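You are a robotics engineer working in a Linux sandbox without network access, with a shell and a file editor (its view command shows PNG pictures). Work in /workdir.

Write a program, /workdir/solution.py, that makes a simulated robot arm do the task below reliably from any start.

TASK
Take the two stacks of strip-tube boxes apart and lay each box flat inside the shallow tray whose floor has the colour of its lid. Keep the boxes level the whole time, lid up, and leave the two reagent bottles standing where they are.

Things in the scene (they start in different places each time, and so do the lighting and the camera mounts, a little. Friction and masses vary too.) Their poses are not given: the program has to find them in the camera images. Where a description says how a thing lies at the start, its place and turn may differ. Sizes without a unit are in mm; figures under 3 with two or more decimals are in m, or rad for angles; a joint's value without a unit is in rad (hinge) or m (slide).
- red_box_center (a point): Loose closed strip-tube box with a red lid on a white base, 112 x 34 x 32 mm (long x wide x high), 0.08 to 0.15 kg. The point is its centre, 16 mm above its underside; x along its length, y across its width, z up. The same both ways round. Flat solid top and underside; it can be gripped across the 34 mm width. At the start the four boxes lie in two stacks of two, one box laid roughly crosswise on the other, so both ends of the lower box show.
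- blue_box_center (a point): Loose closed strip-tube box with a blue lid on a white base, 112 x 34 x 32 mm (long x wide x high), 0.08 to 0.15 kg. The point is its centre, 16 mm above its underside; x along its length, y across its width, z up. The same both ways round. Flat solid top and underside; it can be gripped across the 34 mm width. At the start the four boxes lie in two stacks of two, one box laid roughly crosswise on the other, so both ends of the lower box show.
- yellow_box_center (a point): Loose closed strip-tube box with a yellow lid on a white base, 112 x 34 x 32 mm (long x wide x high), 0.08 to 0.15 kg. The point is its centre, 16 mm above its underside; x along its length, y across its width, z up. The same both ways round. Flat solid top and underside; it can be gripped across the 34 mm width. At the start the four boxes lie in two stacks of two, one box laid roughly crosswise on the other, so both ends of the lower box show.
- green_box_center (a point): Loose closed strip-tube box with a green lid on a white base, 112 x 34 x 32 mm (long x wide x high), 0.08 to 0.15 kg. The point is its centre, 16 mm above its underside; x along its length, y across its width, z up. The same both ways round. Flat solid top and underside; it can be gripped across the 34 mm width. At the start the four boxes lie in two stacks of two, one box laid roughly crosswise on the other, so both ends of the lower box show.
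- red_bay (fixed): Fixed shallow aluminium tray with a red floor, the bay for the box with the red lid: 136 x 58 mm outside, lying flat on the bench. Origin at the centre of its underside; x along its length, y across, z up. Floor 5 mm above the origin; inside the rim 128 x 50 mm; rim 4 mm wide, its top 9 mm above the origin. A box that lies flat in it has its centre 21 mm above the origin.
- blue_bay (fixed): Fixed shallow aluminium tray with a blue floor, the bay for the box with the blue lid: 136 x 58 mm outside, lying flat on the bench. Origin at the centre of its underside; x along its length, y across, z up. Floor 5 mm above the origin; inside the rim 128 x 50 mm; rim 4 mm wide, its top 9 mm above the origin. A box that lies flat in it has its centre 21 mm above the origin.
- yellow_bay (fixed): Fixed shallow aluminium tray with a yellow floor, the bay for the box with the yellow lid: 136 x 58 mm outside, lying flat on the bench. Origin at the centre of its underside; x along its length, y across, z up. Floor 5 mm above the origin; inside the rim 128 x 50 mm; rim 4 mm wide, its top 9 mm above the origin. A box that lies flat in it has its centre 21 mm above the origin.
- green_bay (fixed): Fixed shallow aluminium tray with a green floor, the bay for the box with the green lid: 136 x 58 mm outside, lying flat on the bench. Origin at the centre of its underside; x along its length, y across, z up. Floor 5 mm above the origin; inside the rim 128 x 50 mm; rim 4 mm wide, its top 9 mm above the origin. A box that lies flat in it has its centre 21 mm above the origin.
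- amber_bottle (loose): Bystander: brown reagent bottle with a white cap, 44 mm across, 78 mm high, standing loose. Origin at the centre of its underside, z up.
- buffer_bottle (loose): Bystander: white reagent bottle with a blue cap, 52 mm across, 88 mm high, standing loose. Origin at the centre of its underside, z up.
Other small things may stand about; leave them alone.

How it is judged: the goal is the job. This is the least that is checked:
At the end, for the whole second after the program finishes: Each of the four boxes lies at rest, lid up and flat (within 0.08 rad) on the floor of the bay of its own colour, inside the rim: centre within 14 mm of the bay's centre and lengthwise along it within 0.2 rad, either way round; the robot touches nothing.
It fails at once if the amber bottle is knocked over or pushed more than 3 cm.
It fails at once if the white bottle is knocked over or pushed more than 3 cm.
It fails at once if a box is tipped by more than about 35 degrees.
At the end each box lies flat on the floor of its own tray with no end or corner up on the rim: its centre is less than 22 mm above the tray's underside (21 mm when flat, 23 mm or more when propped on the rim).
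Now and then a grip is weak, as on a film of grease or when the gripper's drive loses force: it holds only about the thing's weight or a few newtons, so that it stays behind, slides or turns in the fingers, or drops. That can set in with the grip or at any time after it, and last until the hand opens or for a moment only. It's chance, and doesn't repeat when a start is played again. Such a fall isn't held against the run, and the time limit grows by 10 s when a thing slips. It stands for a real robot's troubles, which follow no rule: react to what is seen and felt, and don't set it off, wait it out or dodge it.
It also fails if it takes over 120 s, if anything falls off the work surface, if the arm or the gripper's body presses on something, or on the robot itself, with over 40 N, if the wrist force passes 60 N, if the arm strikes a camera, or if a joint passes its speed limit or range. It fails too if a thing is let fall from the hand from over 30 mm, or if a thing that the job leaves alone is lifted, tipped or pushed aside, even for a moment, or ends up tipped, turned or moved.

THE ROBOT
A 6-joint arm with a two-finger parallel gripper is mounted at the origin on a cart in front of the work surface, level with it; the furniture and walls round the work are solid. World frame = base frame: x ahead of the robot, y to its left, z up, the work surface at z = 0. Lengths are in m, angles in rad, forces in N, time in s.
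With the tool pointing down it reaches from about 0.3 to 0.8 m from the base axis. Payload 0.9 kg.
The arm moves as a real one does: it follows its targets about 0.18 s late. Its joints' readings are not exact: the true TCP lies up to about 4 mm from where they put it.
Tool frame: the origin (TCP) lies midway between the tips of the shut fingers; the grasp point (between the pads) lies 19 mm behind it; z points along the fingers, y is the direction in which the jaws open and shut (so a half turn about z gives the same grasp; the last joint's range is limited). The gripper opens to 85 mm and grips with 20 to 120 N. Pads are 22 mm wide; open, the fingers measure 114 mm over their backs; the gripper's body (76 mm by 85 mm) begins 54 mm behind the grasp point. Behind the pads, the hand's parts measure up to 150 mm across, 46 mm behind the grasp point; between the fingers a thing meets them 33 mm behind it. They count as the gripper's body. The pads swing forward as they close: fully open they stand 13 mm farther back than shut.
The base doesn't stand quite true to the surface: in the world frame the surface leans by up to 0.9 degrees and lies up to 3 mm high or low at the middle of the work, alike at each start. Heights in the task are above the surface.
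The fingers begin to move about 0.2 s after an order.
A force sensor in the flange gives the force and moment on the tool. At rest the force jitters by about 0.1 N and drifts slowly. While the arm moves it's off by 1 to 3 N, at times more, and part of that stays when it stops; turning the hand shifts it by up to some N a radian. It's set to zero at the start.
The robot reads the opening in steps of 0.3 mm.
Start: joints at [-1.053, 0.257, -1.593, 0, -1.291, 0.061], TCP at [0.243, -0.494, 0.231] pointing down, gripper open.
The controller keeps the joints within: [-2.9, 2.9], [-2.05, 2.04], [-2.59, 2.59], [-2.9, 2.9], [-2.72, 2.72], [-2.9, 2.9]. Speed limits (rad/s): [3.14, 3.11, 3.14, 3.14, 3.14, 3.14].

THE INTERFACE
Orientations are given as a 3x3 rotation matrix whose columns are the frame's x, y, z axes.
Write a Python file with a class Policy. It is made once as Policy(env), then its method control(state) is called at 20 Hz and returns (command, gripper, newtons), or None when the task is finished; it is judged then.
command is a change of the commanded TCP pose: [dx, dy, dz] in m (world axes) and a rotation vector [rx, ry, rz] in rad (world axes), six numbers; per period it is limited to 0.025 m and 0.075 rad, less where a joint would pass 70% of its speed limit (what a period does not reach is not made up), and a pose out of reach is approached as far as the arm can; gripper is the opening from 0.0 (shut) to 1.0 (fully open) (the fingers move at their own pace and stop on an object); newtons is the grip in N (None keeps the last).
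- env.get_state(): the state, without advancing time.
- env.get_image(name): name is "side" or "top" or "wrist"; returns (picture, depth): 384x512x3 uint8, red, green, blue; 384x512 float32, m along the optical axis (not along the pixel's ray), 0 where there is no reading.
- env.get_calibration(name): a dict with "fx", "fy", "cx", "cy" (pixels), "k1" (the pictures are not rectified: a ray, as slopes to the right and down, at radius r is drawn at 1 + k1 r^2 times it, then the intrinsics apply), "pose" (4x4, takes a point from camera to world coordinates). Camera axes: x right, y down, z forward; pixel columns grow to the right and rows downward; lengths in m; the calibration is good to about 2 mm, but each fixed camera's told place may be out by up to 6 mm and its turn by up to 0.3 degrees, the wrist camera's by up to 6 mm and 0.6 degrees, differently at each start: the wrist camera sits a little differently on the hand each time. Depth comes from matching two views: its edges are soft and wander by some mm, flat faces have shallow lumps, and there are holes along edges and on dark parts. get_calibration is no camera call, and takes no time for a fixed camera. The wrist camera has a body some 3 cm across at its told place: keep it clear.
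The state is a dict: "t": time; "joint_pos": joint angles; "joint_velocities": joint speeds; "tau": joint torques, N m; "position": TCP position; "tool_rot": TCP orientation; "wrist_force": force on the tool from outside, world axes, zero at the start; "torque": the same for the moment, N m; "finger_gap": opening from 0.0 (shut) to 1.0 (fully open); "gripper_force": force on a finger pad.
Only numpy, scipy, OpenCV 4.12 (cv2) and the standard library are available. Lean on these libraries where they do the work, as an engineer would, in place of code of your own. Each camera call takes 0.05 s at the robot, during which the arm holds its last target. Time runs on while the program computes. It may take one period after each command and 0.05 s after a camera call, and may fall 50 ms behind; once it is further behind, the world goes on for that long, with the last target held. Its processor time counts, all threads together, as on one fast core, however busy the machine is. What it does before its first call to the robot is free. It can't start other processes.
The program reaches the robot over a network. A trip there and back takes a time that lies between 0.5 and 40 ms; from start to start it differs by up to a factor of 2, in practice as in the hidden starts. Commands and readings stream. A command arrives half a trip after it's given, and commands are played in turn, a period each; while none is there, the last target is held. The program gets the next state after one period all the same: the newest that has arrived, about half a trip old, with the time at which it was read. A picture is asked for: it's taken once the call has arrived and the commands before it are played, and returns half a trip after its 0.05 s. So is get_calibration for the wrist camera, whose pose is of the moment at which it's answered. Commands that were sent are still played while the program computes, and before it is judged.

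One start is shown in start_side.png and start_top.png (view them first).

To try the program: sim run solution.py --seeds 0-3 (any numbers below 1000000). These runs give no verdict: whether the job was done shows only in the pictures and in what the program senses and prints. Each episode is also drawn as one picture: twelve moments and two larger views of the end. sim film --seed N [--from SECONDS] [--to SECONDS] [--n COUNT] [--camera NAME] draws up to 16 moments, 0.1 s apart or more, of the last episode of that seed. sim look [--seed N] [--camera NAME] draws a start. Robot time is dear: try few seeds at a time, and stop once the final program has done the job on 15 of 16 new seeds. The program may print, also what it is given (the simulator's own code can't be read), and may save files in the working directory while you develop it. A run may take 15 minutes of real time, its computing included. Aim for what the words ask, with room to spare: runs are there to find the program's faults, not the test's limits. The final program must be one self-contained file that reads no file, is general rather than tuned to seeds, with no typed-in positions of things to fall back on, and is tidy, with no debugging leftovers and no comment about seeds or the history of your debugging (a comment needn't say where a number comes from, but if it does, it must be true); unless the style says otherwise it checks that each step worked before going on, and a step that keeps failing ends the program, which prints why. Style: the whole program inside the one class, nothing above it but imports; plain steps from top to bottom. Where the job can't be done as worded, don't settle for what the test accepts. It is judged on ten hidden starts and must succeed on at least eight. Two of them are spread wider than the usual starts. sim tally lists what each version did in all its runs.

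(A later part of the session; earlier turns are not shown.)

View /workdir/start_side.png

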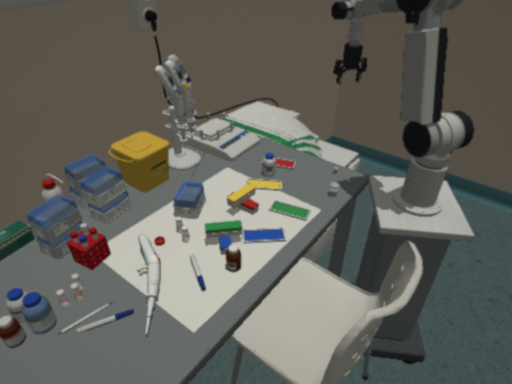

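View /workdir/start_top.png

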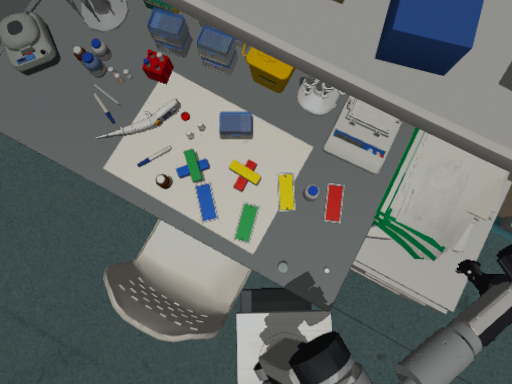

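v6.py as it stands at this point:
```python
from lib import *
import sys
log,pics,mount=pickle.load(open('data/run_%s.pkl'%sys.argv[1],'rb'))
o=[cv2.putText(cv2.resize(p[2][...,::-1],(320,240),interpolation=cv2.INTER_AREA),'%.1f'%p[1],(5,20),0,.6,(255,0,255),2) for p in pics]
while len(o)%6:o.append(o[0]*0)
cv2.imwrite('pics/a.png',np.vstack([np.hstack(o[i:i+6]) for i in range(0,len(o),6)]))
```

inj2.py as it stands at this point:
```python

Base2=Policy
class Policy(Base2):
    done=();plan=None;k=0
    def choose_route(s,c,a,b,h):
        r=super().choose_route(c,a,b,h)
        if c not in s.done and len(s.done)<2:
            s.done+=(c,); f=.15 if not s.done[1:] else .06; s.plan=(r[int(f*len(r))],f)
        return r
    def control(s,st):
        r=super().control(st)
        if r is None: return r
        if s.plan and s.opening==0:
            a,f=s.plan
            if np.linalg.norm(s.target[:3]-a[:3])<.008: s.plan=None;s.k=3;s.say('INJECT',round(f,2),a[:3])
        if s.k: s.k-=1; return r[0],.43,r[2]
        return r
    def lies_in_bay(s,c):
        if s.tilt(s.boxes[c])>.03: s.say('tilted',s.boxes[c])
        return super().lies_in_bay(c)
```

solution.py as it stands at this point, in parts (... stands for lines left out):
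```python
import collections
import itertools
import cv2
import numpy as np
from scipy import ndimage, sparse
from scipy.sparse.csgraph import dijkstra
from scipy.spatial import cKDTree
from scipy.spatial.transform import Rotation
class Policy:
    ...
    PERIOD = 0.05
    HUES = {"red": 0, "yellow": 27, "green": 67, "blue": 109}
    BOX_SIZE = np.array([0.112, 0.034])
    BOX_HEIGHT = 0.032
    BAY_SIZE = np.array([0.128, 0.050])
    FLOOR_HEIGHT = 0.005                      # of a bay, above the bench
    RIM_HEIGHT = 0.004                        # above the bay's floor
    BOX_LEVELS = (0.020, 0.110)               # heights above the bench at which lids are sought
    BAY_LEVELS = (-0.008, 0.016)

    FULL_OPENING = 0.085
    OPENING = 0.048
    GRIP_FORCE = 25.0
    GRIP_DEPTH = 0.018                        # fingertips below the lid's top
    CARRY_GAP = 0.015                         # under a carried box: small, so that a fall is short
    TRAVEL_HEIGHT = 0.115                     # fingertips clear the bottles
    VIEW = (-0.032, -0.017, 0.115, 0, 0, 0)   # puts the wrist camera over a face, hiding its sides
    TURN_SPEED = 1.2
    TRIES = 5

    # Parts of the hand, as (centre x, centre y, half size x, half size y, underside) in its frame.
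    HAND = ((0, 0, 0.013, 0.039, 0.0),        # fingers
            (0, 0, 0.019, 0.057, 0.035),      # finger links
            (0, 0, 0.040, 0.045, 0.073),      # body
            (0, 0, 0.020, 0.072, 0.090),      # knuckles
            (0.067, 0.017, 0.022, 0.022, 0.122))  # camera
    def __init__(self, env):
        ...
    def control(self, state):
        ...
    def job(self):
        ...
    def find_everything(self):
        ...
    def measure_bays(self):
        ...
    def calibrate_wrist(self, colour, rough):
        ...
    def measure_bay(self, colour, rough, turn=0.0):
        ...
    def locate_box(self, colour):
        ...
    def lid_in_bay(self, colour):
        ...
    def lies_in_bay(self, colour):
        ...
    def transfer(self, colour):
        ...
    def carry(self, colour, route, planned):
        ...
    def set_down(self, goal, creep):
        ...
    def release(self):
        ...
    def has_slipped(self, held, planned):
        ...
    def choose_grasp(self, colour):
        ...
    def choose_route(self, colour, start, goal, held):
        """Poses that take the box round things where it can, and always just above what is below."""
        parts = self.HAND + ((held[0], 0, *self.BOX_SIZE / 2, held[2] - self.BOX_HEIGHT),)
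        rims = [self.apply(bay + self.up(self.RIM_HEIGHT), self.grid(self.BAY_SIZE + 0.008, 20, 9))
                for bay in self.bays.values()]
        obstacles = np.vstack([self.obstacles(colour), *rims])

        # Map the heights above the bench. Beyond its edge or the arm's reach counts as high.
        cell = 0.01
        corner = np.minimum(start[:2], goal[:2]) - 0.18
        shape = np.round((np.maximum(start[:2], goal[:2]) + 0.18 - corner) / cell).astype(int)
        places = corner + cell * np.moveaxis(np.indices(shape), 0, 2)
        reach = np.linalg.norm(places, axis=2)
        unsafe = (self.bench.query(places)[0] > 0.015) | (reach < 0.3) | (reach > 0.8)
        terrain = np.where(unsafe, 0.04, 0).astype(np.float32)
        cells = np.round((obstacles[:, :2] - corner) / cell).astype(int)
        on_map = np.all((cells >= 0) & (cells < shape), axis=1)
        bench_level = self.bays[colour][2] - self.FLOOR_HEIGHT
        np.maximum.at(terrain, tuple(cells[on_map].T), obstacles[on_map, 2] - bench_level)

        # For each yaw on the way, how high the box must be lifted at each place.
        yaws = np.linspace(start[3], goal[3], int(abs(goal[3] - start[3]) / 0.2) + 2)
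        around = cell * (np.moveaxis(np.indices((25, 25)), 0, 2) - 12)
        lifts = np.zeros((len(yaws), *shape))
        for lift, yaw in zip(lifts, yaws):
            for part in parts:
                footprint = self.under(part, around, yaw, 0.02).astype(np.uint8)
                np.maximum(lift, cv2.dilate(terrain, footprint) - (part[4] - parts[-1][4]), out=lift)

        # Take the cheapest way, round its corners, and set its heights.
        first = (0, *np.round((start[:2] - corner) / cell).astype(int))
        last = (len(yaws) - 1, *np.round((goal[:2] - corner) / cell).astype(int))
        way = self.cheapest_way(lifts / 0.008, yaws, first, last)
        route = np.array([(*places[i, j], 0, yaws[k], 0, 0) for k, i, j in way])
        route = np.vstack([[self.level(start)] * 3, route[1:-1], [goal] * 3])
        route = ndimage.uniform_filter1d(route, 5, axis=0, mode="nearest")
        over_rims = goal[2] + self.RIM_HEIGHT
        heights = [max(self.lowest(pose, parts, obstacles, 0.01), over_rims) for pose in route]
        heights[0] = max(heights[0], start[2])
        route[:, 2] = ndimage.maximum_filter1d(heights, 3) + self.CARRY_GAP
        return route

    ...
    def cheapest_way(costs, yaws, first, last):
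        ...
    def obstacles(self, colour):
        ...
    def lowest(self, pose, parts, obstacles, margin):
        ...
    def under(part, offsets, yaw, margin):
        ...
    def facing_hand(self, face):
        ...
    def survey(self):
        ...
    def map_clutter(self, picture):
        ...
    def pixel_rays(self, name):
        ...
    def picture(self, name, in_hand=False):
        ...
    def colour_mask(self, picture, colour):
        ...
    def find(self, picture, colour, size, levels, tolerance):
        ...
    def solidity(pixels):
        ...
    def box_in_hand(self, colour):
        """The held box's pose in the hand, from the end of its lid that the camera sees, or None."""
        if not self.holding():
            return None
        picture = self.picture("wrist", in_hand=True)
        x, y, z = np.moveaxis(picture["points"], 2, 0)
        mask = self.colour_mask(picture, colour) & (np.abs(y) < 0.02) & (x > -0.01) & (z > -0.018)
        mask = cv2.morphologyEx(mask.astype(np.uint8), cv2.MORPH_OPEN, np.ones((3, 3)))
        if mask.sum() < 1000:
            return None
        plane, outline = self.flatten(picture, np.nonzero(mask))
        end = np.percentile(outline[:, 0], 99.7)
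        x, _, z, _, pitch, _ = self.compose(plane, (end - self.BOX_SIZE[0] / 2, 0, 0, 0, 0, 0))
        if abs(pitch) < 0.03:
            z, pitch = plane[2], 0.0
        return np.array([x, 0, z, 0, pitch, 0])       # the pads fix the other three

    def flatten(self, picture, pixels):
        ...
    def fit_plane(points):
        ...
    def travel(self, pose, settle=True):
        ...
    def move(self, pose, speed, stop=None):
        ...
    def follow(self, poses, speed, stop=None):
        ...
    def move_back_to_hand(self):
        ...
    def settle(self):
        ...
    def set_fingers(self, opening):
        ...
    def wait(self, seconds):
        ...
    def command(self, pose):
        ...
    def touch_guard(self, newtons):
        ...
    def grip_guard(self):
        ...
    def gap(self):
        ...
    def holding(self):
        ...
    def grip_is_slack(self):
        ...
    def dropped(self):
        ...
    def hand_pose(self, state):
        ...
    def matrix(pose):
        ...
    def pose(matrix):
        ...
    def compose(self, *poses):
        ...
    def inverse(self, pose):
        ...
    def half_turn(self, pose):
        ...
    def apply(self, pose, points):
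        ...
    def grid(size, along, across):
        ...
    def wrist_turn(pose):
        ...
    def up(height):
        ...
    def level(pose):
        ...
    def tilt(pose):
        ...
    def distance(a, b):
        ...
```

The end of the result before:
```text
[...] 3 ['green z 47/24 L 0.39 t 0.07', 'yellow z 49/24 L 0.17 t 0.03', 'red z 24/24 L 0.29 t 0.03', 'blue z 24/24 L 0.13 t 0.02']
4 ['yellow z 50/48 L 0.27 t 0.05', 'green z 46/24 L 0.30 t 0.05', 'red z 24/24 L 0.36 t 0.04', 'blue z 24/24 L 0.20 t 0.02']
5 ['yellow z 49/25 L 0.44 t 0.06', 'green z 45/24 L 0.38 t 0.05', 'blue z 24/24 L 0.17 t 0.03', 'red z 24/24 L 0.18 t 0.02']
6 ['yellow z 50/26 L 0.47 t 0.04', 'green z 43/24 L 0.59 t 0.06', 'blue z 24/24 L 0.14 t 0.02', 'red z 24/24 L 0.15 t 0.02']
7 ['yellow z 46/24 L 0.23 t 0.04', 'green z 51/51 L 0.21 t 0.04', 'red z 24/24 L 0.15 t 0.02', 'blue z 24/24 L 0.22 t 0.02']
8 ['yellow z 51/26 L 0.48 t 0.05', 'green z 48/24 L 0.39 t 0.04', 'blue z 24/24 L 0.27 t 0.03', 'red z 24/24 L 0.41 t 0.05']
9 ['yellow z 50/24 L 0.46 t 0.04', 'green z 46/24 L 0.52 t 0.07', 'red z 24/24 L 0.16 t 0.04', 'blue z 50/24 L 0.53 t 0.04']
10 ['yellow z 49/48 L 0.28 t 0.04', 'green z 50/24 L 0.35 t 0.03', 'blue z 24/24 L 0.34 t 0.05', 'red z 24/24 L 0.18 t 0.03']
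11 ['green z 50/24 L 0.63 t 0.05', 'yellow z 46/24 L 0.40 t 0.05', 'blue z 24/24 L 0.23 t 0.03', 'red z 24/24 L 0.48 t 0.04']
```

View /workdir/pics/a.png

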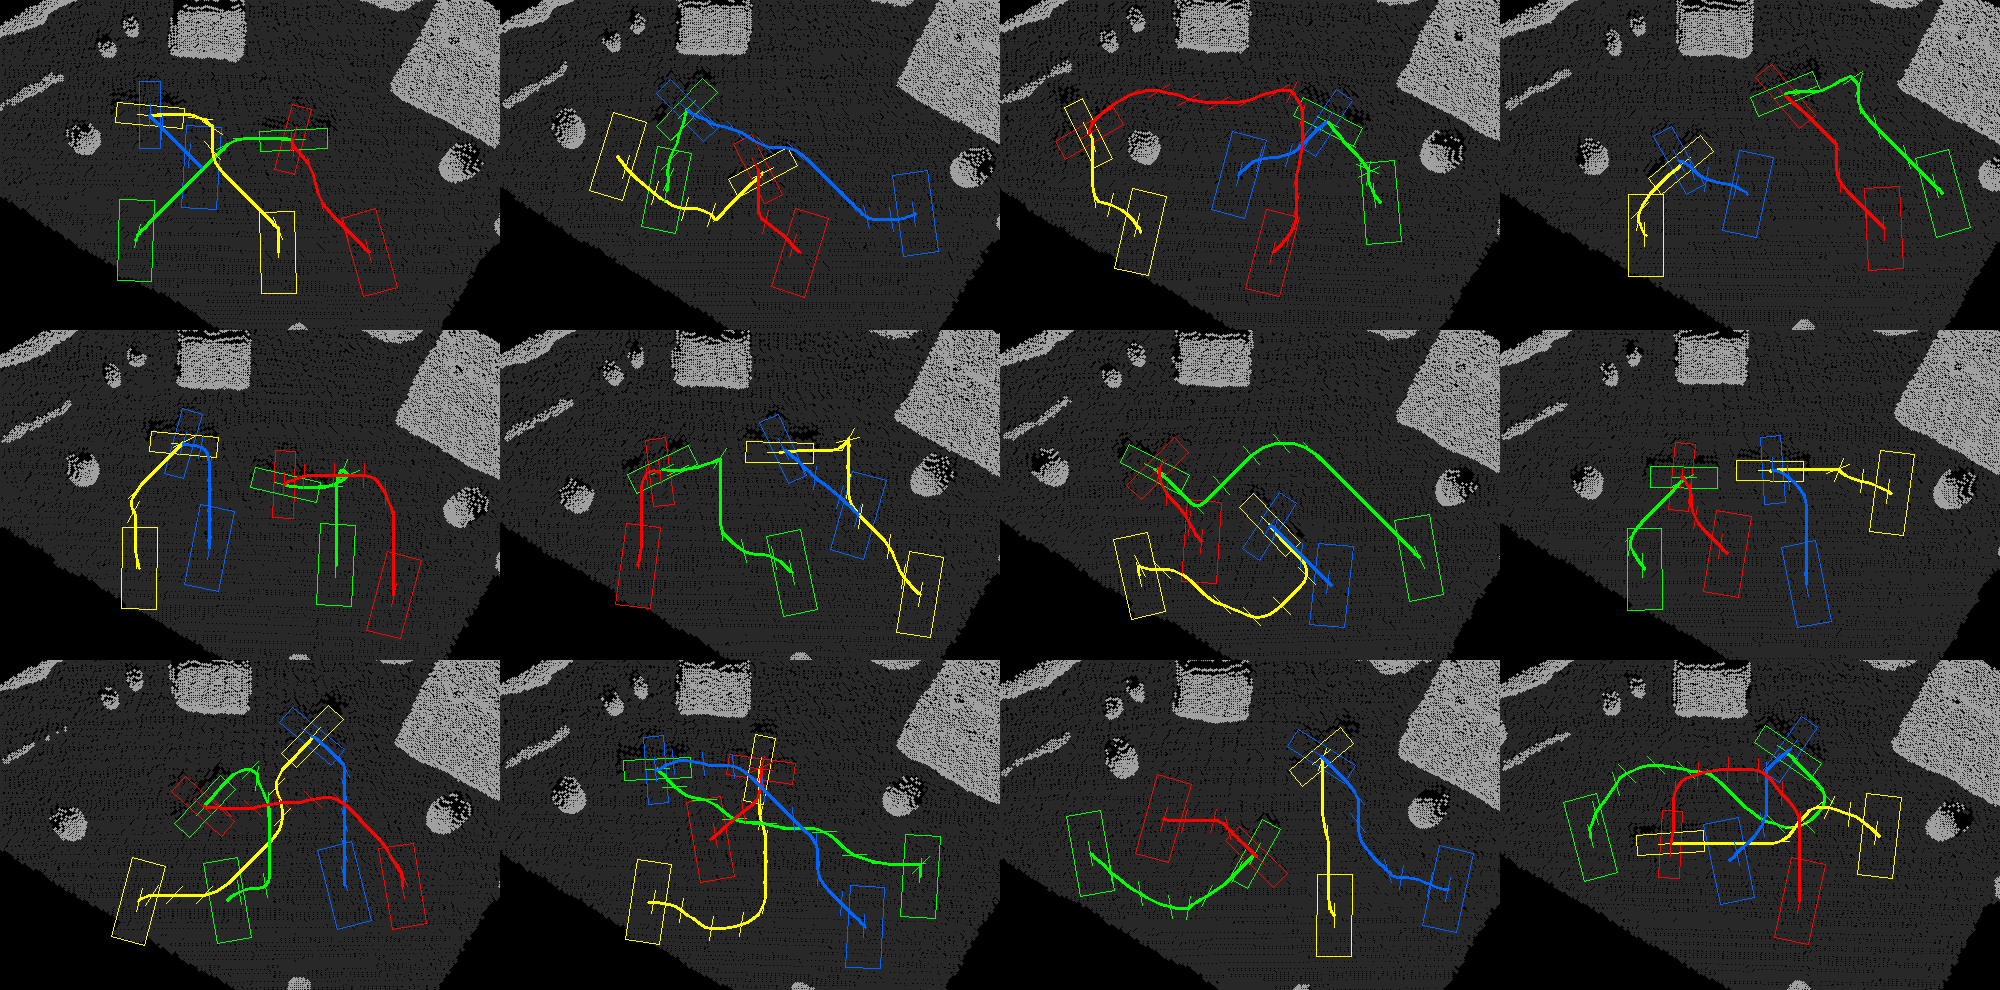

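```bash
cd /workdir; python3 - <<'E'
s=open('solution.py').read()
a='''        for lift, yaw in zip(lifts, yaws):
'''
assert a in s
s=s.replace(a,a+'''            lift[np.abs(yaw - np.arctan2(places[..., 1], places[..., 0])) > 2.6] = 0.2   # wrist's limit
''')
open('solution.py','w').write(s)
E
sed -i 's/f=.15 if not s.done\[1:\] else .06/f=.12 if not s.done[1:] else .06/' inj2.py; cat solution.py hook.py inj2.py > devinj.py; sim run devinj.py --seeds 10
```

```text
seed 10: ran (83.88 s, 0.57 s of it while the program computed)
  peaks (forces smoothed over 0.04 s; joint_speed as a share of its limit): {'wrist_N': 14.26, 'joint_speed': 0.41}
  printed:
       [4.8] mount err [-2.7548  4.2963]
       [11.5] grasp green [0.698  0.0132 0.0475 0.9562 0.     0.    ] shift 0.0
       [15.3] held [ 0.9 16.9  0. ] gap 33.2 F 27 H 0.063
       [15.9] INJECT 0.12 [ 0.6566 -0.0268  0.0622]
    green box dropped on the way
       [20.0] grasp green [ 0.635  -0.0417  0.0159  0.7289  0.      0.    ] shift 0.0
       [23.9] held [ 0.6 16.6  0. ] gap 33.2 F 26 H 0.062
       [29.2] held [ 0.6 16.7  0. ] gap 33.2 F 26 H 0.062
       [33.2] in bay green [ 0.6 -1.1 31.9  2.   0.3  2. ]
    green box lies in its bay
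       [35.4] grasp yellow [0.547  0.2105 0.0451 1.5626 0.     0.    ] shift 0.0
       [38.6] INJECT 0.06 [0.547  0.2047 0.0601]
       [39.1] held [ 1.1  6.9 32.9] gap 32.9 F 27 H 0.060
    yellow box is not held well: putting it back to grip again
       [42.1] grasp yellow [0.549  0.2111 0.0453 1.5211 0.     0.    ] shift 0.0
       [45.9] held [ 0.6 16.4  0. ] gap 33.2 F 26 H 0.060
       [50.5] held [ 0.6 16.4  0. ] gap 33.2 F 26 H 0.060
       [54.5] in bay yellow [ 0.2 -0.7 31.8 -2.5 -0.9 -5.9]
    yellow box lies in its bay
       [56.0] grasp blue [ 0.704   0.0112  0.0156 -0.638   0.      0.    ] shift 0.0
       [59.9] held [ 0.1 17.2  0. ] gap 33.2 F 26 H 0.037
       [62.7] held [ 0.1 17.3  0. ] gap 33.2 F 26 H 0.037
       [66.6] in bay blue [-0.  -0.8 31.9 -6.5  0.5  0.5]
    blue box lies in its bay
       [67.8] grasp red [ 0.5445  0.2109  0.013  -0.0511  0.      0.    ] shift 0.0
       [71.7] held [-0.2 17.1  0. ] gap 33.2 F 25 H 0.038
       [76.4] held [-0.2 17.1  0. ] gap 33.2 F 25 H 0.038
       [80.5] in bay red [ 0.3 -1.1 31.7 -3.4 -0.6  1. ]
    red box lies in its bay
       [82.4] in bay green [ 0.7 -0.5 31.6 -8.5  1.7  2.7]
    green box lies in its bay
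    All four boxes lie in their bays
       log 15248045
seed 10 drawn, picture: /workdir/pics/film_34_10.png
1 run
```

```bash
cd /workdir; sim run solution.py --seeds 100-107 | grep -v 'box lies in its bay'
```

```text
seed 100: ran (67.82 s, 0.39 s of it while the program computed)
  peaks (forces smoothed over 0.04 s; joint_speed as a share of its limit): {'wrist_N': 12.46, 'joint_speed': 0.46}
  printed:
    All four boxes lie in their bays
seed 101: ran (63.47 s, 0.39 s of it while the program computed)
  peaks (forces smoothed over 0.04 s; joint_speed as a share of its limit): {'wrist_N': 10.38, 'joint_speed': 0.38}
  printed:
    All four boxes lie in their bays
seed 102: ran (73.74 s, 0.47 s of it while the program computed)
  peaks (forces smoothed over 0.04 s; joint_speed as a share of its limit): {'wrist_N': 11.13, 'joint_speed': 0.43}
  printed:
    yellow box is not held well: putting it back to grip again
    All four boxes lie in their bays
seed 103: ran (65.32 s, 0.24 s of it while the program computed)
  peaks (forces smoothed over 0.04 s; joint_speed as a share of its limit): {'wrist_N': 15.01, 'joint_speed': 0.44}
  printed:
    All four boxes lie in their bays
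seed 104: ran (65.9 s, 0.23 s of it while the program computed)
  peaks (forces smoothed over 0.04 s; joint_speed as a share of its limit): {'wrist_N': 16.21, 'joint_speed': 0.5}
  printed:
    All four boxes lie in their bays
seed 105: ran (82.33 s, 0.49 s of it while the program computed)
  peaks (forces smoothed over 0.04 s; joint_speed as a share of its limit): {'wrist_N': 9.67, 'joint_speed': 0.39}
  printed:
    blue box is not held well: putting it back to grip again
    blue box is not held well: putting it back to grip again
    blue box is not held well: putting it back to grip again
    blue box is not held well: putting it back to grip again
    blue box is not held well: putting it back to grip again
    Stopped: the blue box is not in its bay after 5 tries
seed 106: ran (64.64 s, 0.41 s of it while the program computed)
  peaks (forces smoothed over 0.04 s; joint_speed as a share of its limit): {'wrist_N': 11.68, 'joint_speed': 0.46}
  printed:
    All four boxes lie in their bays
seed 107: ran (64.23 s, 0.87 s of it while the program computed)
  peaks (forces smoothed over 0.04 s; joint_speed as a share of its limit): {'wrist_N': 16.47, 'joint_speed': 0.43}
  printed:
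    All four boxes lie in their bays
seed 100 drawn, picture: /workdir/pics/film_42_100.png
seed 101 drawn, picture: /workdir/pics/film_42_101.png
seed 102 drawn, picture: /workdir/pics/film_42_102.png
seed 103 drawn, picture: /workdir/pics/film_42_103.png
seed 104 drawn, picture: /workdir/pics/film_42_104.png
seed 105 drawn, picture: /workdir/pics/film_42_105.png
seed 106 drawn, picture: /workdir/pics/film_42_106.png
seed 107 drawn, picture: /workdir/pics/film_42_107.png
8 run
```

```bash
cd /workdir; cat solution.py hook.py > dev.py; sim run dev.py --seeds 105 | tee o.txt; python3 v6.py $(grep -o 'log [0-9]*' o.txt | cut -c5-)
```

View /workdir/pics/a.png

```text
seed 105: ran (82.12 s, 0.38 s of it while the program computed)
  peaks (forces smoothed over 0.04 s; joint_speed as a share of its limit): {'wrist_N': 11.64, 'joint_speed': 0.39}
  printed:
       [4.6] mount err [ 1.8805 -4.7549]
       [11.2] grasp yellow [ 0.6709  0.1147  0.0504 -1.1963  0.      0.    ] shift 0.0
       [14.9] held [-0.8 17.2  0. ] gap 33.2 F 27 H 0.066
       [19.3] held [-0.8 17.2  0. ] gap 33.2 F 27 H 0.066
       [23.2] in bay yellow [-0.4 -1.4 31.8  1.3  1.4 -1.9]
    yellow box lies in its bay
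       [25.5] grasp green [0.6221 0.2945 0.0482 1.7192 0.     0.    ] shift 0.0
       [29.3] held [ 0.1 16.9  0. ] gap 33.2 F 26 H 0.066
       [34.7] held [ 0.2 16.9  0. ] gap 33.2 F 26 H 0.066
       [38.8] in bay green [ 0.4 -1.4 31.7 11.2  3.1  0.5]
    green box lies in its bay
       [40.4] grasp blue [0.6689 0.1164 0.018  0.1453 0.     0.    ] shift 0.0
       [44.2] held [34.1 17.2  0. ] gap 33.2 F 26 H 0.043
    blue box is not held well: putting it back to grip again
       [48.4] grasp blue [0.6691 0.1156 0.0185 0.1444 0.     0.    ] shift 0.0
       [52.2] held [34.3 16.7  0. ] gap 33.2 F 26 H 0.043
    blue box is not held well: putting it back to grip again
       [56.5] grasp blue [0.6693 0.1148 0.0185 0.151  0.     0.    ] shift 0.0
       [60.2] held [34.3 16.8  0. ] gap 33.2 F 26 H 0.043
    blue box is not held well: putting it back to grip again
       [64.5] grasp blue [0.6694 0.1139 0.0185 0.153  0.     0.    ] shift 0.0
       [68.3] held [34.3 16.8  0. ] gap 33.2 F 26 H 0.043
    blue box is not held well: putting it back to grip again
       [72.5] grasp blue [0.6699 0.1131 0.0185 0.156  0.     0.    ] shift 0.0
       [76.4] held [34.4 16.8  0. ] gap 33.2 F 26 H 0.043
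    blue box is not held well: putting it back to grip again
    Stopped: the blue box is not in its bay after 5 tries
       log 15498954
seed 105 drawn, picture: /workdir/pics/film_43_105.png
1 run
```

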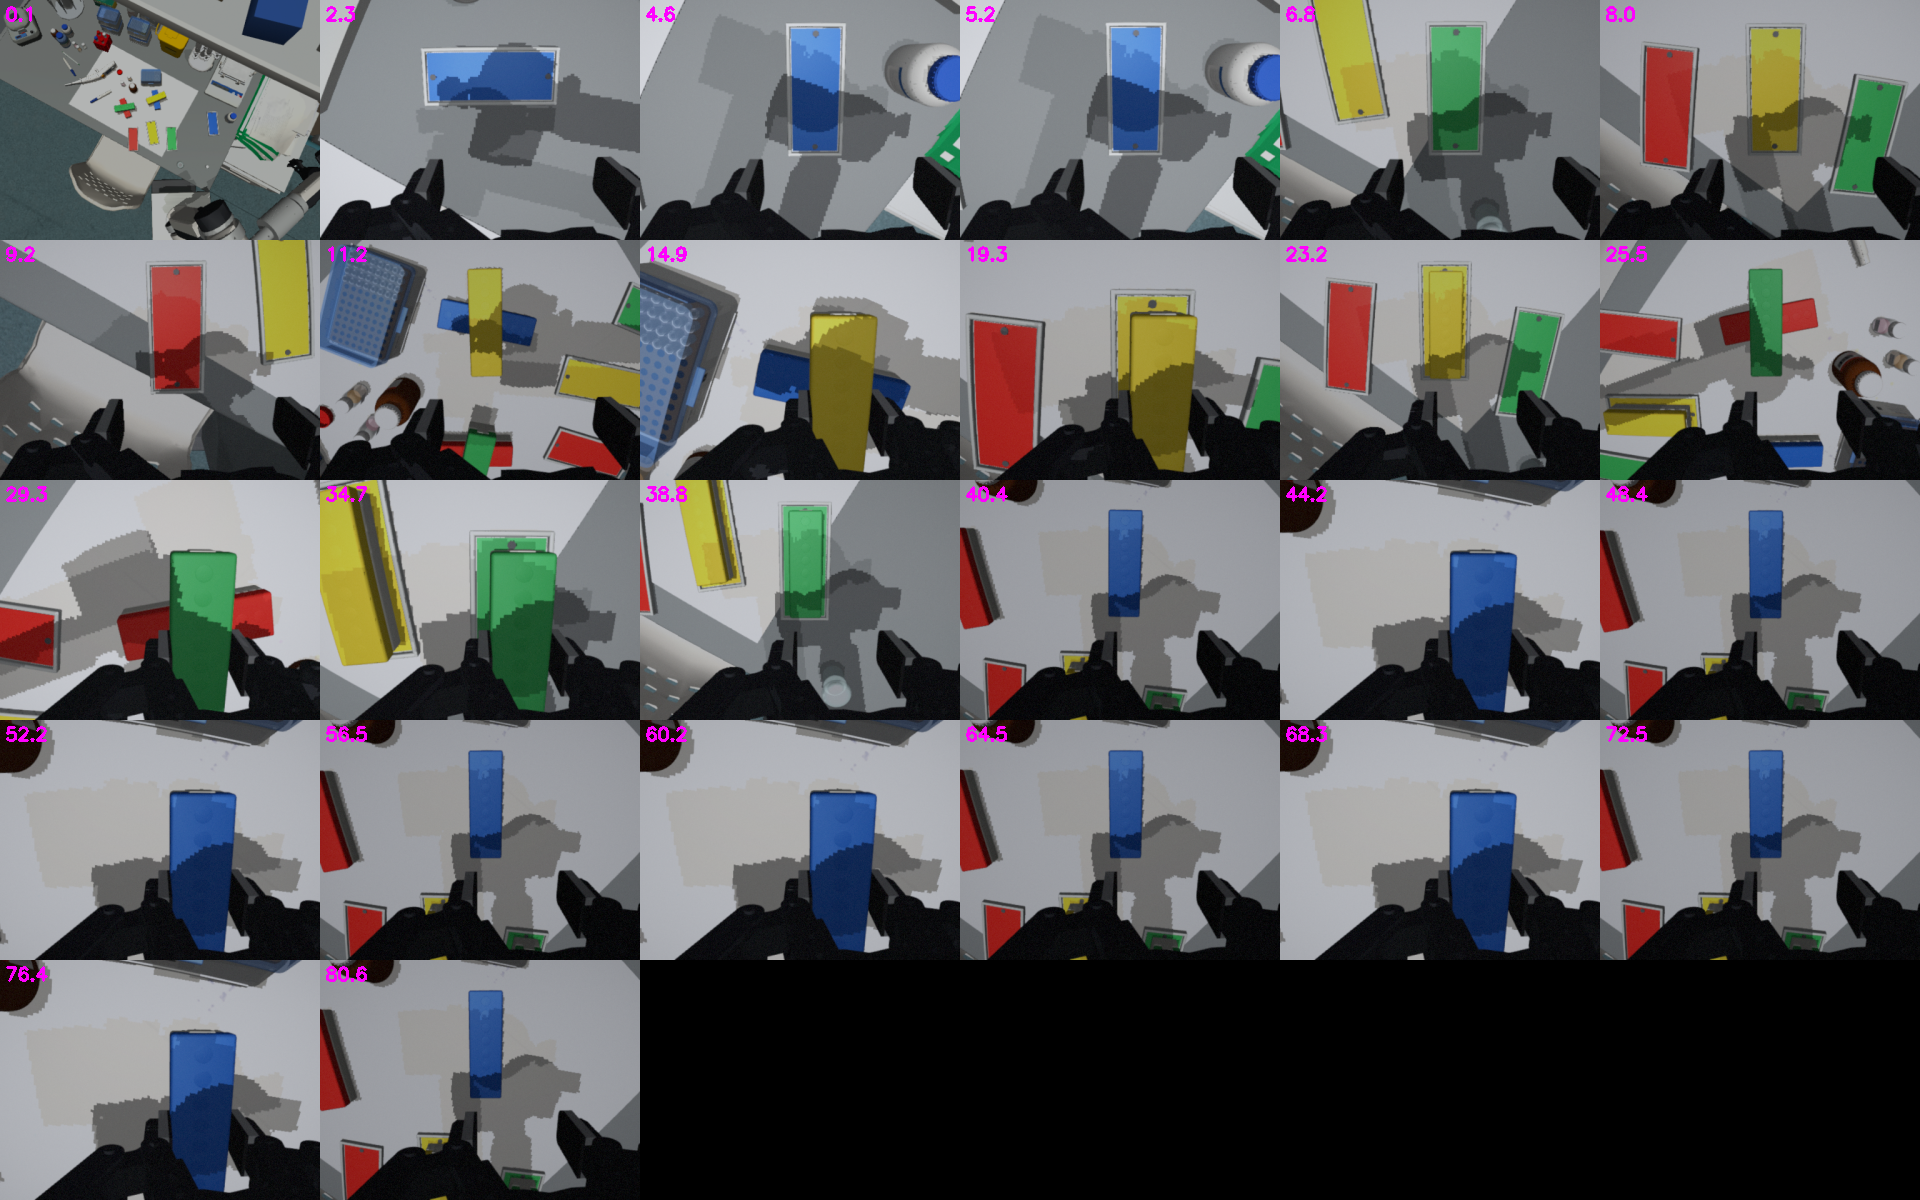

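```bash
cd /workdir; python3 - <<'E'
s=open('solution.py').read()
a='''        if mask.sum() < 1000:
            return None
        plane, outline = self.flatten(picture, np.nonzero(mask))
'''
assert a in s
s=s.replace(a,'''        _, labels, stats, _ = cv2.connectedComponentsWithStats(mask)
        areas = stats[1:, cv2.CC_STAT_AREA]
        if areas.max(initial=0) < 1000:
            return None
        plane, outline = self.flatten(picture, np.nonzero(labels == 1 + areas.argmax()))
''')
s=s.replace("VIEW = (-0.032,","VIEW = (-0.023,")
open('solution.py','w').write(s)
E
cat solution.py hook.py > dev.py; sim run dev.py --seeds 105 | tee o.txt; python3 v6.py $(grep -o 'log [0-9]*' o.txt | cut -c5-)
```

View /workdir/pics/a.png

```text
seed 105: ran (65.45 s, 0.34 s of it while the program computed)
  peaks (forces smoothed over 0.04 s; joint_speed as a share of its limit): {'wrist_N': 13.97, 'joint_speed': 0.41}
  printed:
       [4.6] mount err [ 1.9542 -4.7597]
       [11.1] grasp yellow [ 0.6709  0.1146  0.0503 -1.1984  0.      0.    ] shift 0.0
       [14.8] held [-1.1 17.2  0. ] gap 33.2 F 27 H 0.066
       [19.2] held [-1.1 17.3  0. ] gap 33.2 F 27 H 0.066
       [23.1] in bay yellow [ 0.2 -1.4 31.9  9.9 -0.9 -2.3]
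    yellow box lies in its bay
       [25.4] grasp green [ 0.622   0.2928  0.0483 -1.4268  0.      0.    ] shift 0.0
       [29.1] held [-0.6 17.4  0. ] gap 33.2 F 27 H 0.066
       [34.5] held [-0.6 17.4  0. ] gap 33.2 F 27 H 0.066
       [38.4] in bay green [ 0.2 -1.2 31.7  5.4  1.1 -0.2]
    green box lies in its bay
       [40.1] grasp blue [0.6688 0.1166 0.018  0.1413 0.     0.    ] shift 0.0
       [43.9] held [ 0.  17.2  0. ] gap 33.2 F 26 H 0.043
       [47.5] held [-0.  17.3  0. ] gap 33.2 F 26 H 0.043
       [51.5] in bay blue [-0.  -0.7 31.8  3.   0.3 -1.9]
    blue box lies in its bay
       [53.8] grasp red [0.6267 0.2937 0.0162 0.3309 0.     0.    ] shift 0.0
       [57.6] held [-0.  17.2  0. ] gap 33.2 F 26 H 0.039
       [60.0] held [-0.  17.2  0. ] gap 33.2 F 26 H 0.039
       [64.0] in bay red [ 0.4 -1.6 31.8  4.4  0.8 -0.2]
    red box lies in its bay
    All four boxes lie in their bays
       log 15581323
seed 105 drawn, picture: /workdir/pics/film_44_105.png
1 run
```

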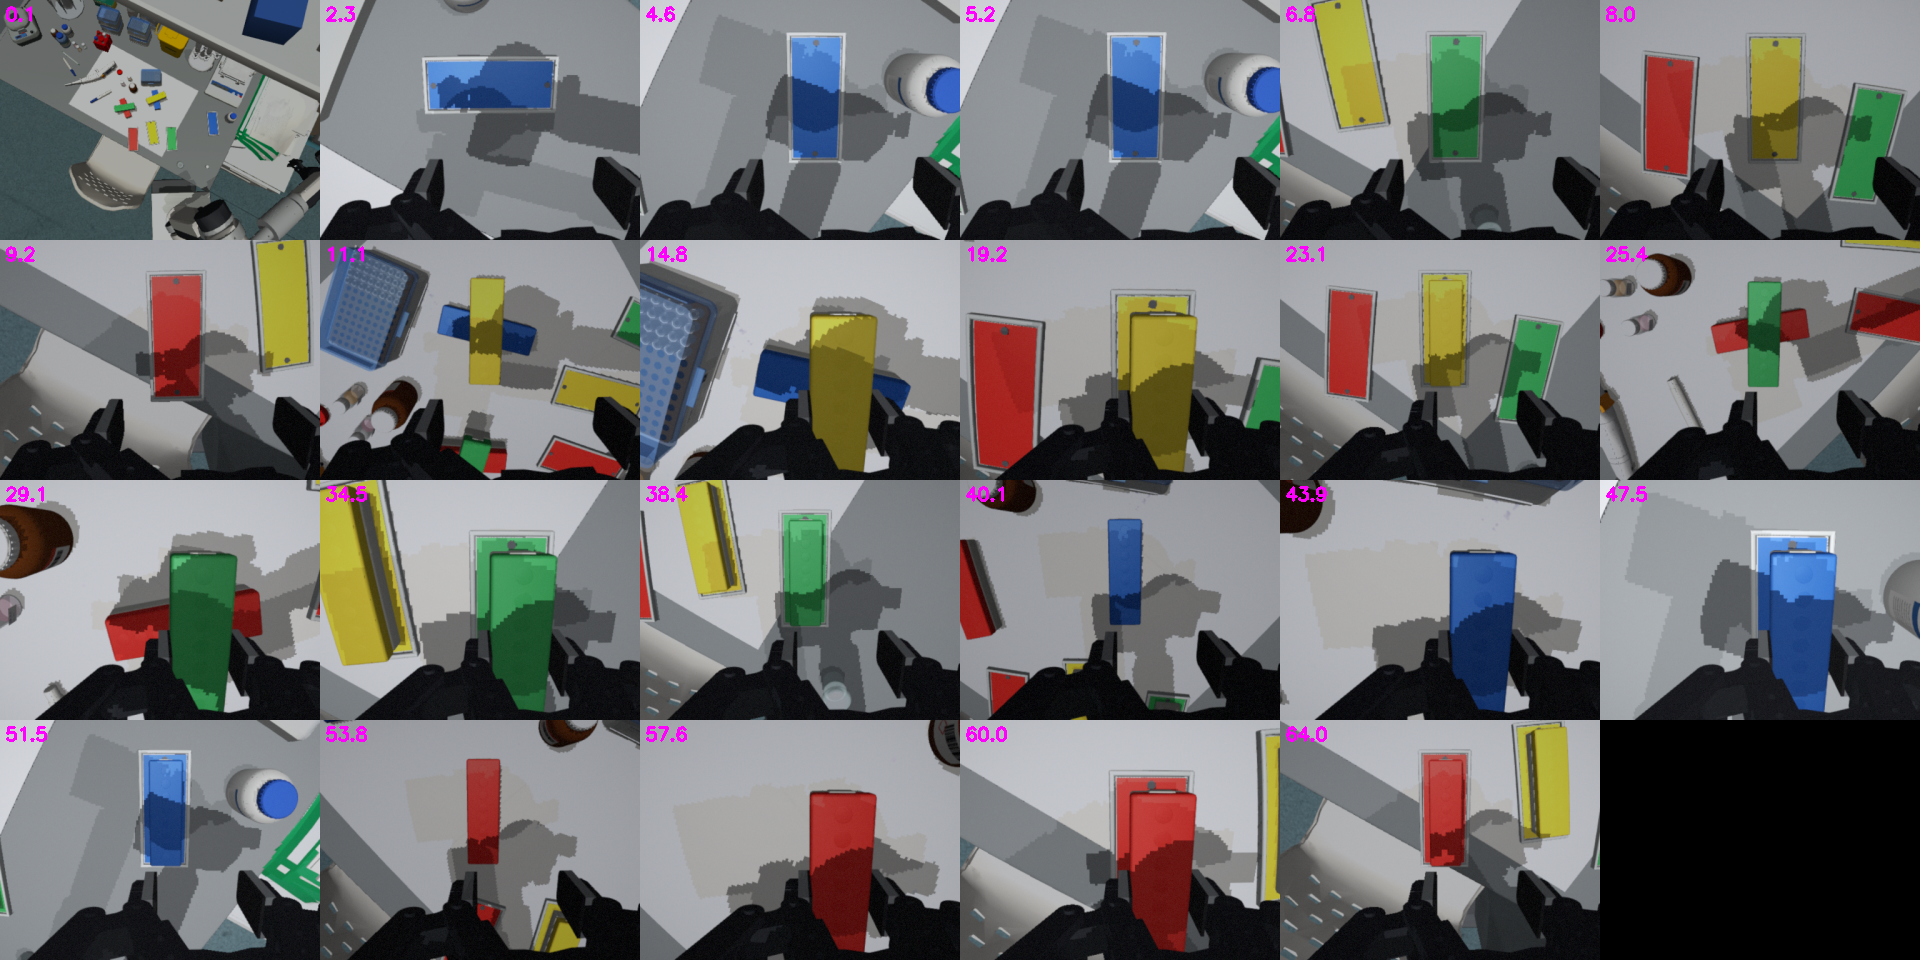

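```bash
cd /workdir; sim run solution.py --seeds 200-207 | grep -v 'box lies in its bay' | tee f1.txt | grep -v drawn
```

```text
seed 200: ran (65.42 s, 0.7 s of it while the program computed)
  peaks (forces smoothed over 0.04 s; joint_speed as a share of its limit): {'wrist_N': 13.51, 'joint_speed': 0.47}
  printed:
    All four boxes lie in their bays
seed 201: ran (62.84 s, 0.36 s of it while the program computed)
  peaks (forces smoothed over 0.04 s; joint_speed as a share of its limit): {'wrist_N': 12.57, 'joint_speed': 0.55}
  printed:
    All four boxes lie in their bays
seed 202: ran (63.33 s, 0.28 s of it while the program computed)
  peaks (forces smoothed over 0.04 s; joint_speed as a share of its limit): {'wrist_N': 14.65, 'joint_speed': 0.49}
  printed:
    All four boxes lie in their bays
seed 203: ran (62.89 s, 0.33 s of it while the program computed)
  peaks (forces smoothed over 0.04 s; joint_speed as a share of its limit): {'wrist_N': 10.68, 'joint_speed': 0.45}
  printed:
    yellow box: the grip changed on the way, sag 6 mm
    All four boxes lie in their bays
seed 204: ran (68.09 s, 0.33 s of it while the program computed)
  peaks (forces smoothed over 0.04 s; joint_speed as a share of its limit): {'wrist_N': 10.73, 'joint_speed': 0.41}
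  printed:
    All four boxes lie in their bays
seed 205: ran (66.63 s, 0.38 s of it while the program computed)
  peaks (forces smoothed over 0.04 s; joint_speed as a share of its limit): {'wrist_N': 12.12, 'joint_speed': 0.45}
  printed:
    green box: the grip changed on the way, sag 3 mm
    All four boxes lie in their bays
seed 206: ran (62.12 s, 0.19 s of it while the program computed)
  peaks (forces smoothed over 0.04 s; joint_speed as a share of its limit): {'wrist_N': 12.9, 'joint_speed': 0.38}
  printed:
    All four boxes lie in their bays
seed 207: ran (64.92 s, 0.35 s of it while the program computed)
  peaks (forces smoothed over 0.04 s; joint_speed as a share of its limit): {'wrist_N': 14.02, 'joint_speed': 0.49}
  printed:
    All four boxes lie in their bays
8 run
```

```bash
cd /workdir; sim run solution.py --seeds 208-215 | grep -v 'box lies in its bay' | tee f2.txt | grep -v drawn
python3 - <<'E'
import cv2,numpy as np,re
fs=re.findall(r'picture: (\S+)',open('f1.txt').read()+open('f2.txt').read())
o=[]
for f in fs:
    im=cv2.imread(f)[675:,600:][110:340,130:460]
    o.append(cv2.putText(cv2.resize(im,None,fx=1.45,fy=1.45,interpolation=cv2.INTER_CUBIC),f[-7:-4],(5,25),0,.8,(255,0,255),2))
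cv2.imwrite('pics/a.png',np.vstack([np.hstack(o[i:i+4]) for i in range(0,16,4)]))
E
sim tally
```

View /workdir/pics/a.png

```text
seed 208: ran (61.81 s, 0.28 s of it while the program computed)
  peaks (forces smoothed over 0.04 s; joint_speed as a share of its limit): {'wrist_N': 12.82, 'joint_speed': 0.38}
  printed:
    All four boxes lie in their bays
seed 209: ran (72.1 s, 0.41 s of it while the program computed)
  peaks (forces smoothed over 0.04 s; joint_speed as a share of its limit): {'wrist_N': 13.47, 'joint_speed': 0.49}
  printed:
    green box is not held well: putting it back to grip again
    All four boxes lie in their bays
seed 210: ran (67.83 s, 0.38 s of it while the program computed)
  peaks (forces smoothed over 0.04 s; joint_speed as a share of its limit): {'wrist_N': 16.71, 'joint_speed': 0.39}
  printed:
    green box: the grip changed on the way, sag 6 mm
    red box: the grip changed on the way, sag 5 mm
    All four boxes lie in their bays
seed 211: ran (72.56 s, 0.42 s of it while the program computed)
  peaks (forces smoothed over 0.04 s; joint_speed as a share of its limit): {'wrist_N': 14.75, 'joint_speed': 0.38}
  printed:
    blue box is not held well: putting it back to grip again
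    All four boxes lie in their bays
seed 212: ran (72.13 s, 0.4 s of it while the program computed)
  peaks (forces smoothed over 0.04 s; joint_speed as a share of its limit): {'wrist_N': 11.76, 'joint_speed': 0.52}
  printed:
    green box is not held well: putting it back to grip again
    All four boxes lie in their bays
seed 213: ran (68.14 s, 0.43 s of it while the program computed)
  peaks (forces smoothed over 0.04 s; joint_speed as a share of its limit): {'wrist_N': 10.64, 'joint_speed': 0.43}
  printed:
    All four boxes lie in their bays
seed 214: ran (60.68 s, 0.27 s of it while the program computed)
  peaks (forces smoothed over 0.04 s; joint_speed as a share of its limit): {'wrist_N': 11.18, 'joint_speed': 0.44}
  printed:
    All four boxes lie in their bays
seed 215: ran (61.12 s, 0.32 s of it while the program computed)
  peaks (forces smoothed over 0.04 s; joint_speed as a share of its limit): {'wrist_N': 13.53, 'joint_speed': 0.47}
  printed:
    All four boxes lie in their bays
8 run
versions 1-1: 12 runs
version 2, exp.py: 1 runs, on seeds 0; peak wrist force 27 N, highest fall 4 mm, largest shift of a thing to be left alone 0 mm
version 3, dev.py: 3 runs, on seeds 0-2; peak wrist force 26 N, highest fall 0 mm, largest shift of a thing to be left alone 0 mm
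version 4, dev.py: 6 runs, on seeds 3-8; peak wrist force 19 N, highest fall 0 mm, largest shift of a thing to be left alone 0 mm
version 5, devinj.py: 4 runs, on seeds 9-12; peak wrist force 13 N, highest fall 43 mm, largest shift of a thing to be left alone 0 mm
version 6, devinj.py: 4 runs, on seeds 9-12; peak wrist force 16 N, highest fall 23 mm, largest shift of a thing to be left alone 0 mm
version 7, devinj.py: 2 runs, on seeds 13-14; peak wrist force 13 N, highest fall 13 mm, largest shift of a thing to be left alone 0 mm
version 8, devinj.py: 1 runs, on seeds 10; peak wrist force 6 N, highest fall 9 mm, largest shift of a thing to be left alone 0 mm
version 9, devinj.py: 1 runs, on seeds 10; peak wrist force 14 N, highest fall 10 mm, largest shift of a thing to be left alone 0 mm
version 10, solution.py: 8 runs, on seeds 100-107; peak wrist force 16 N, highest fall 0 mm, largest shift of a thing to be left alone 0 mm
version 11, dev.py: 1 runs, on seeds 105; peak wrist force 12 N, highest fall 0 mm, largest shift of a thing to be left alone 0 mm
version 12, dev.py: 1 runs, on seeds 105; peak wrist force 14 N, highest fall 0 mm, largest shift of a thing to be left alone 0 mm
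version 13, solution.py as it stands: 16 runs, on seeds 200-215; peak wrist force 17 N, highest fall 0 mm, largest shift of a thing to be left alone 0 mm
```

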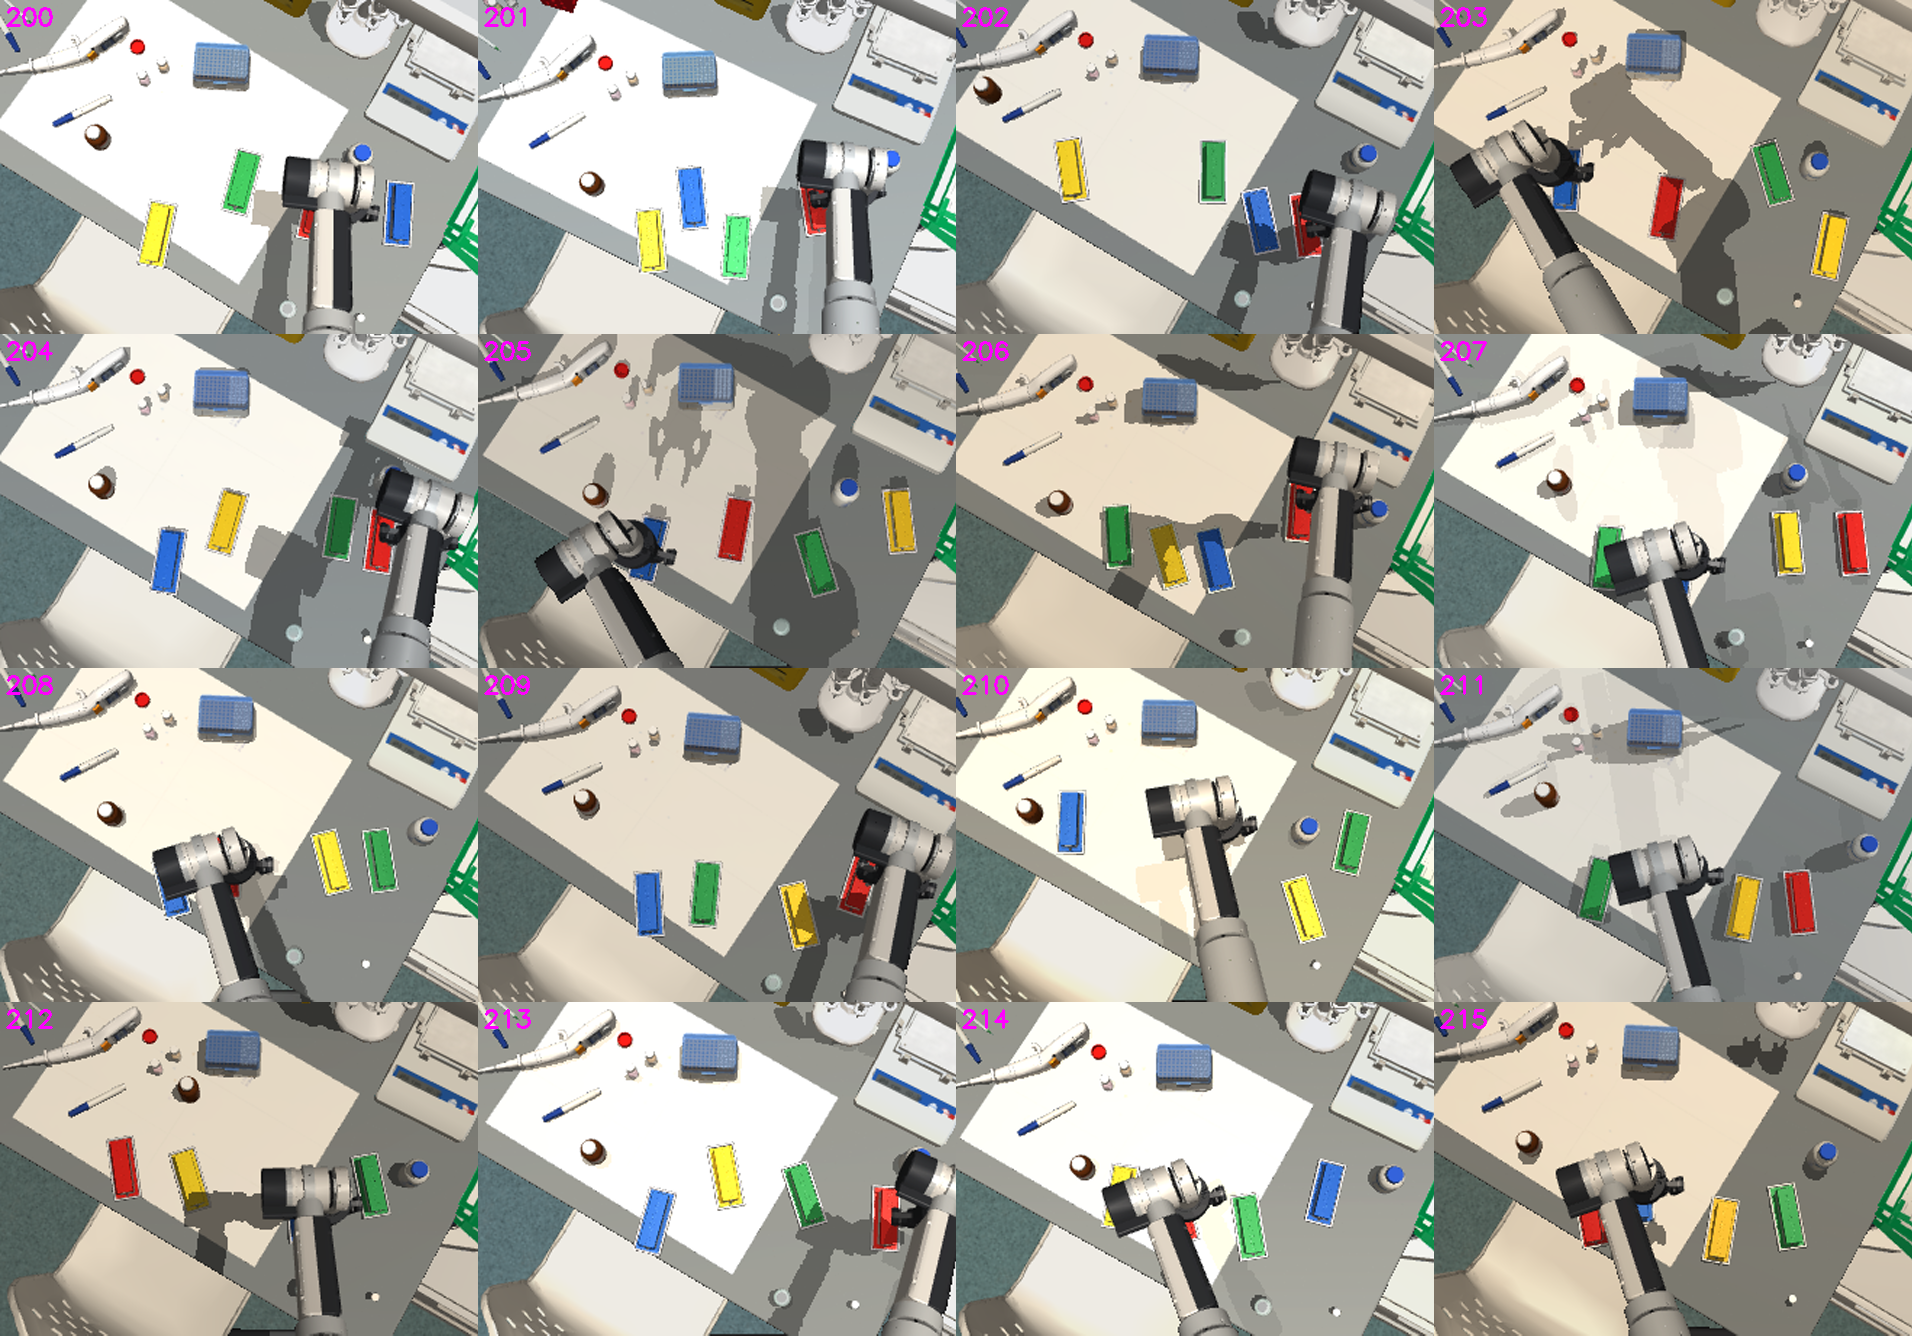

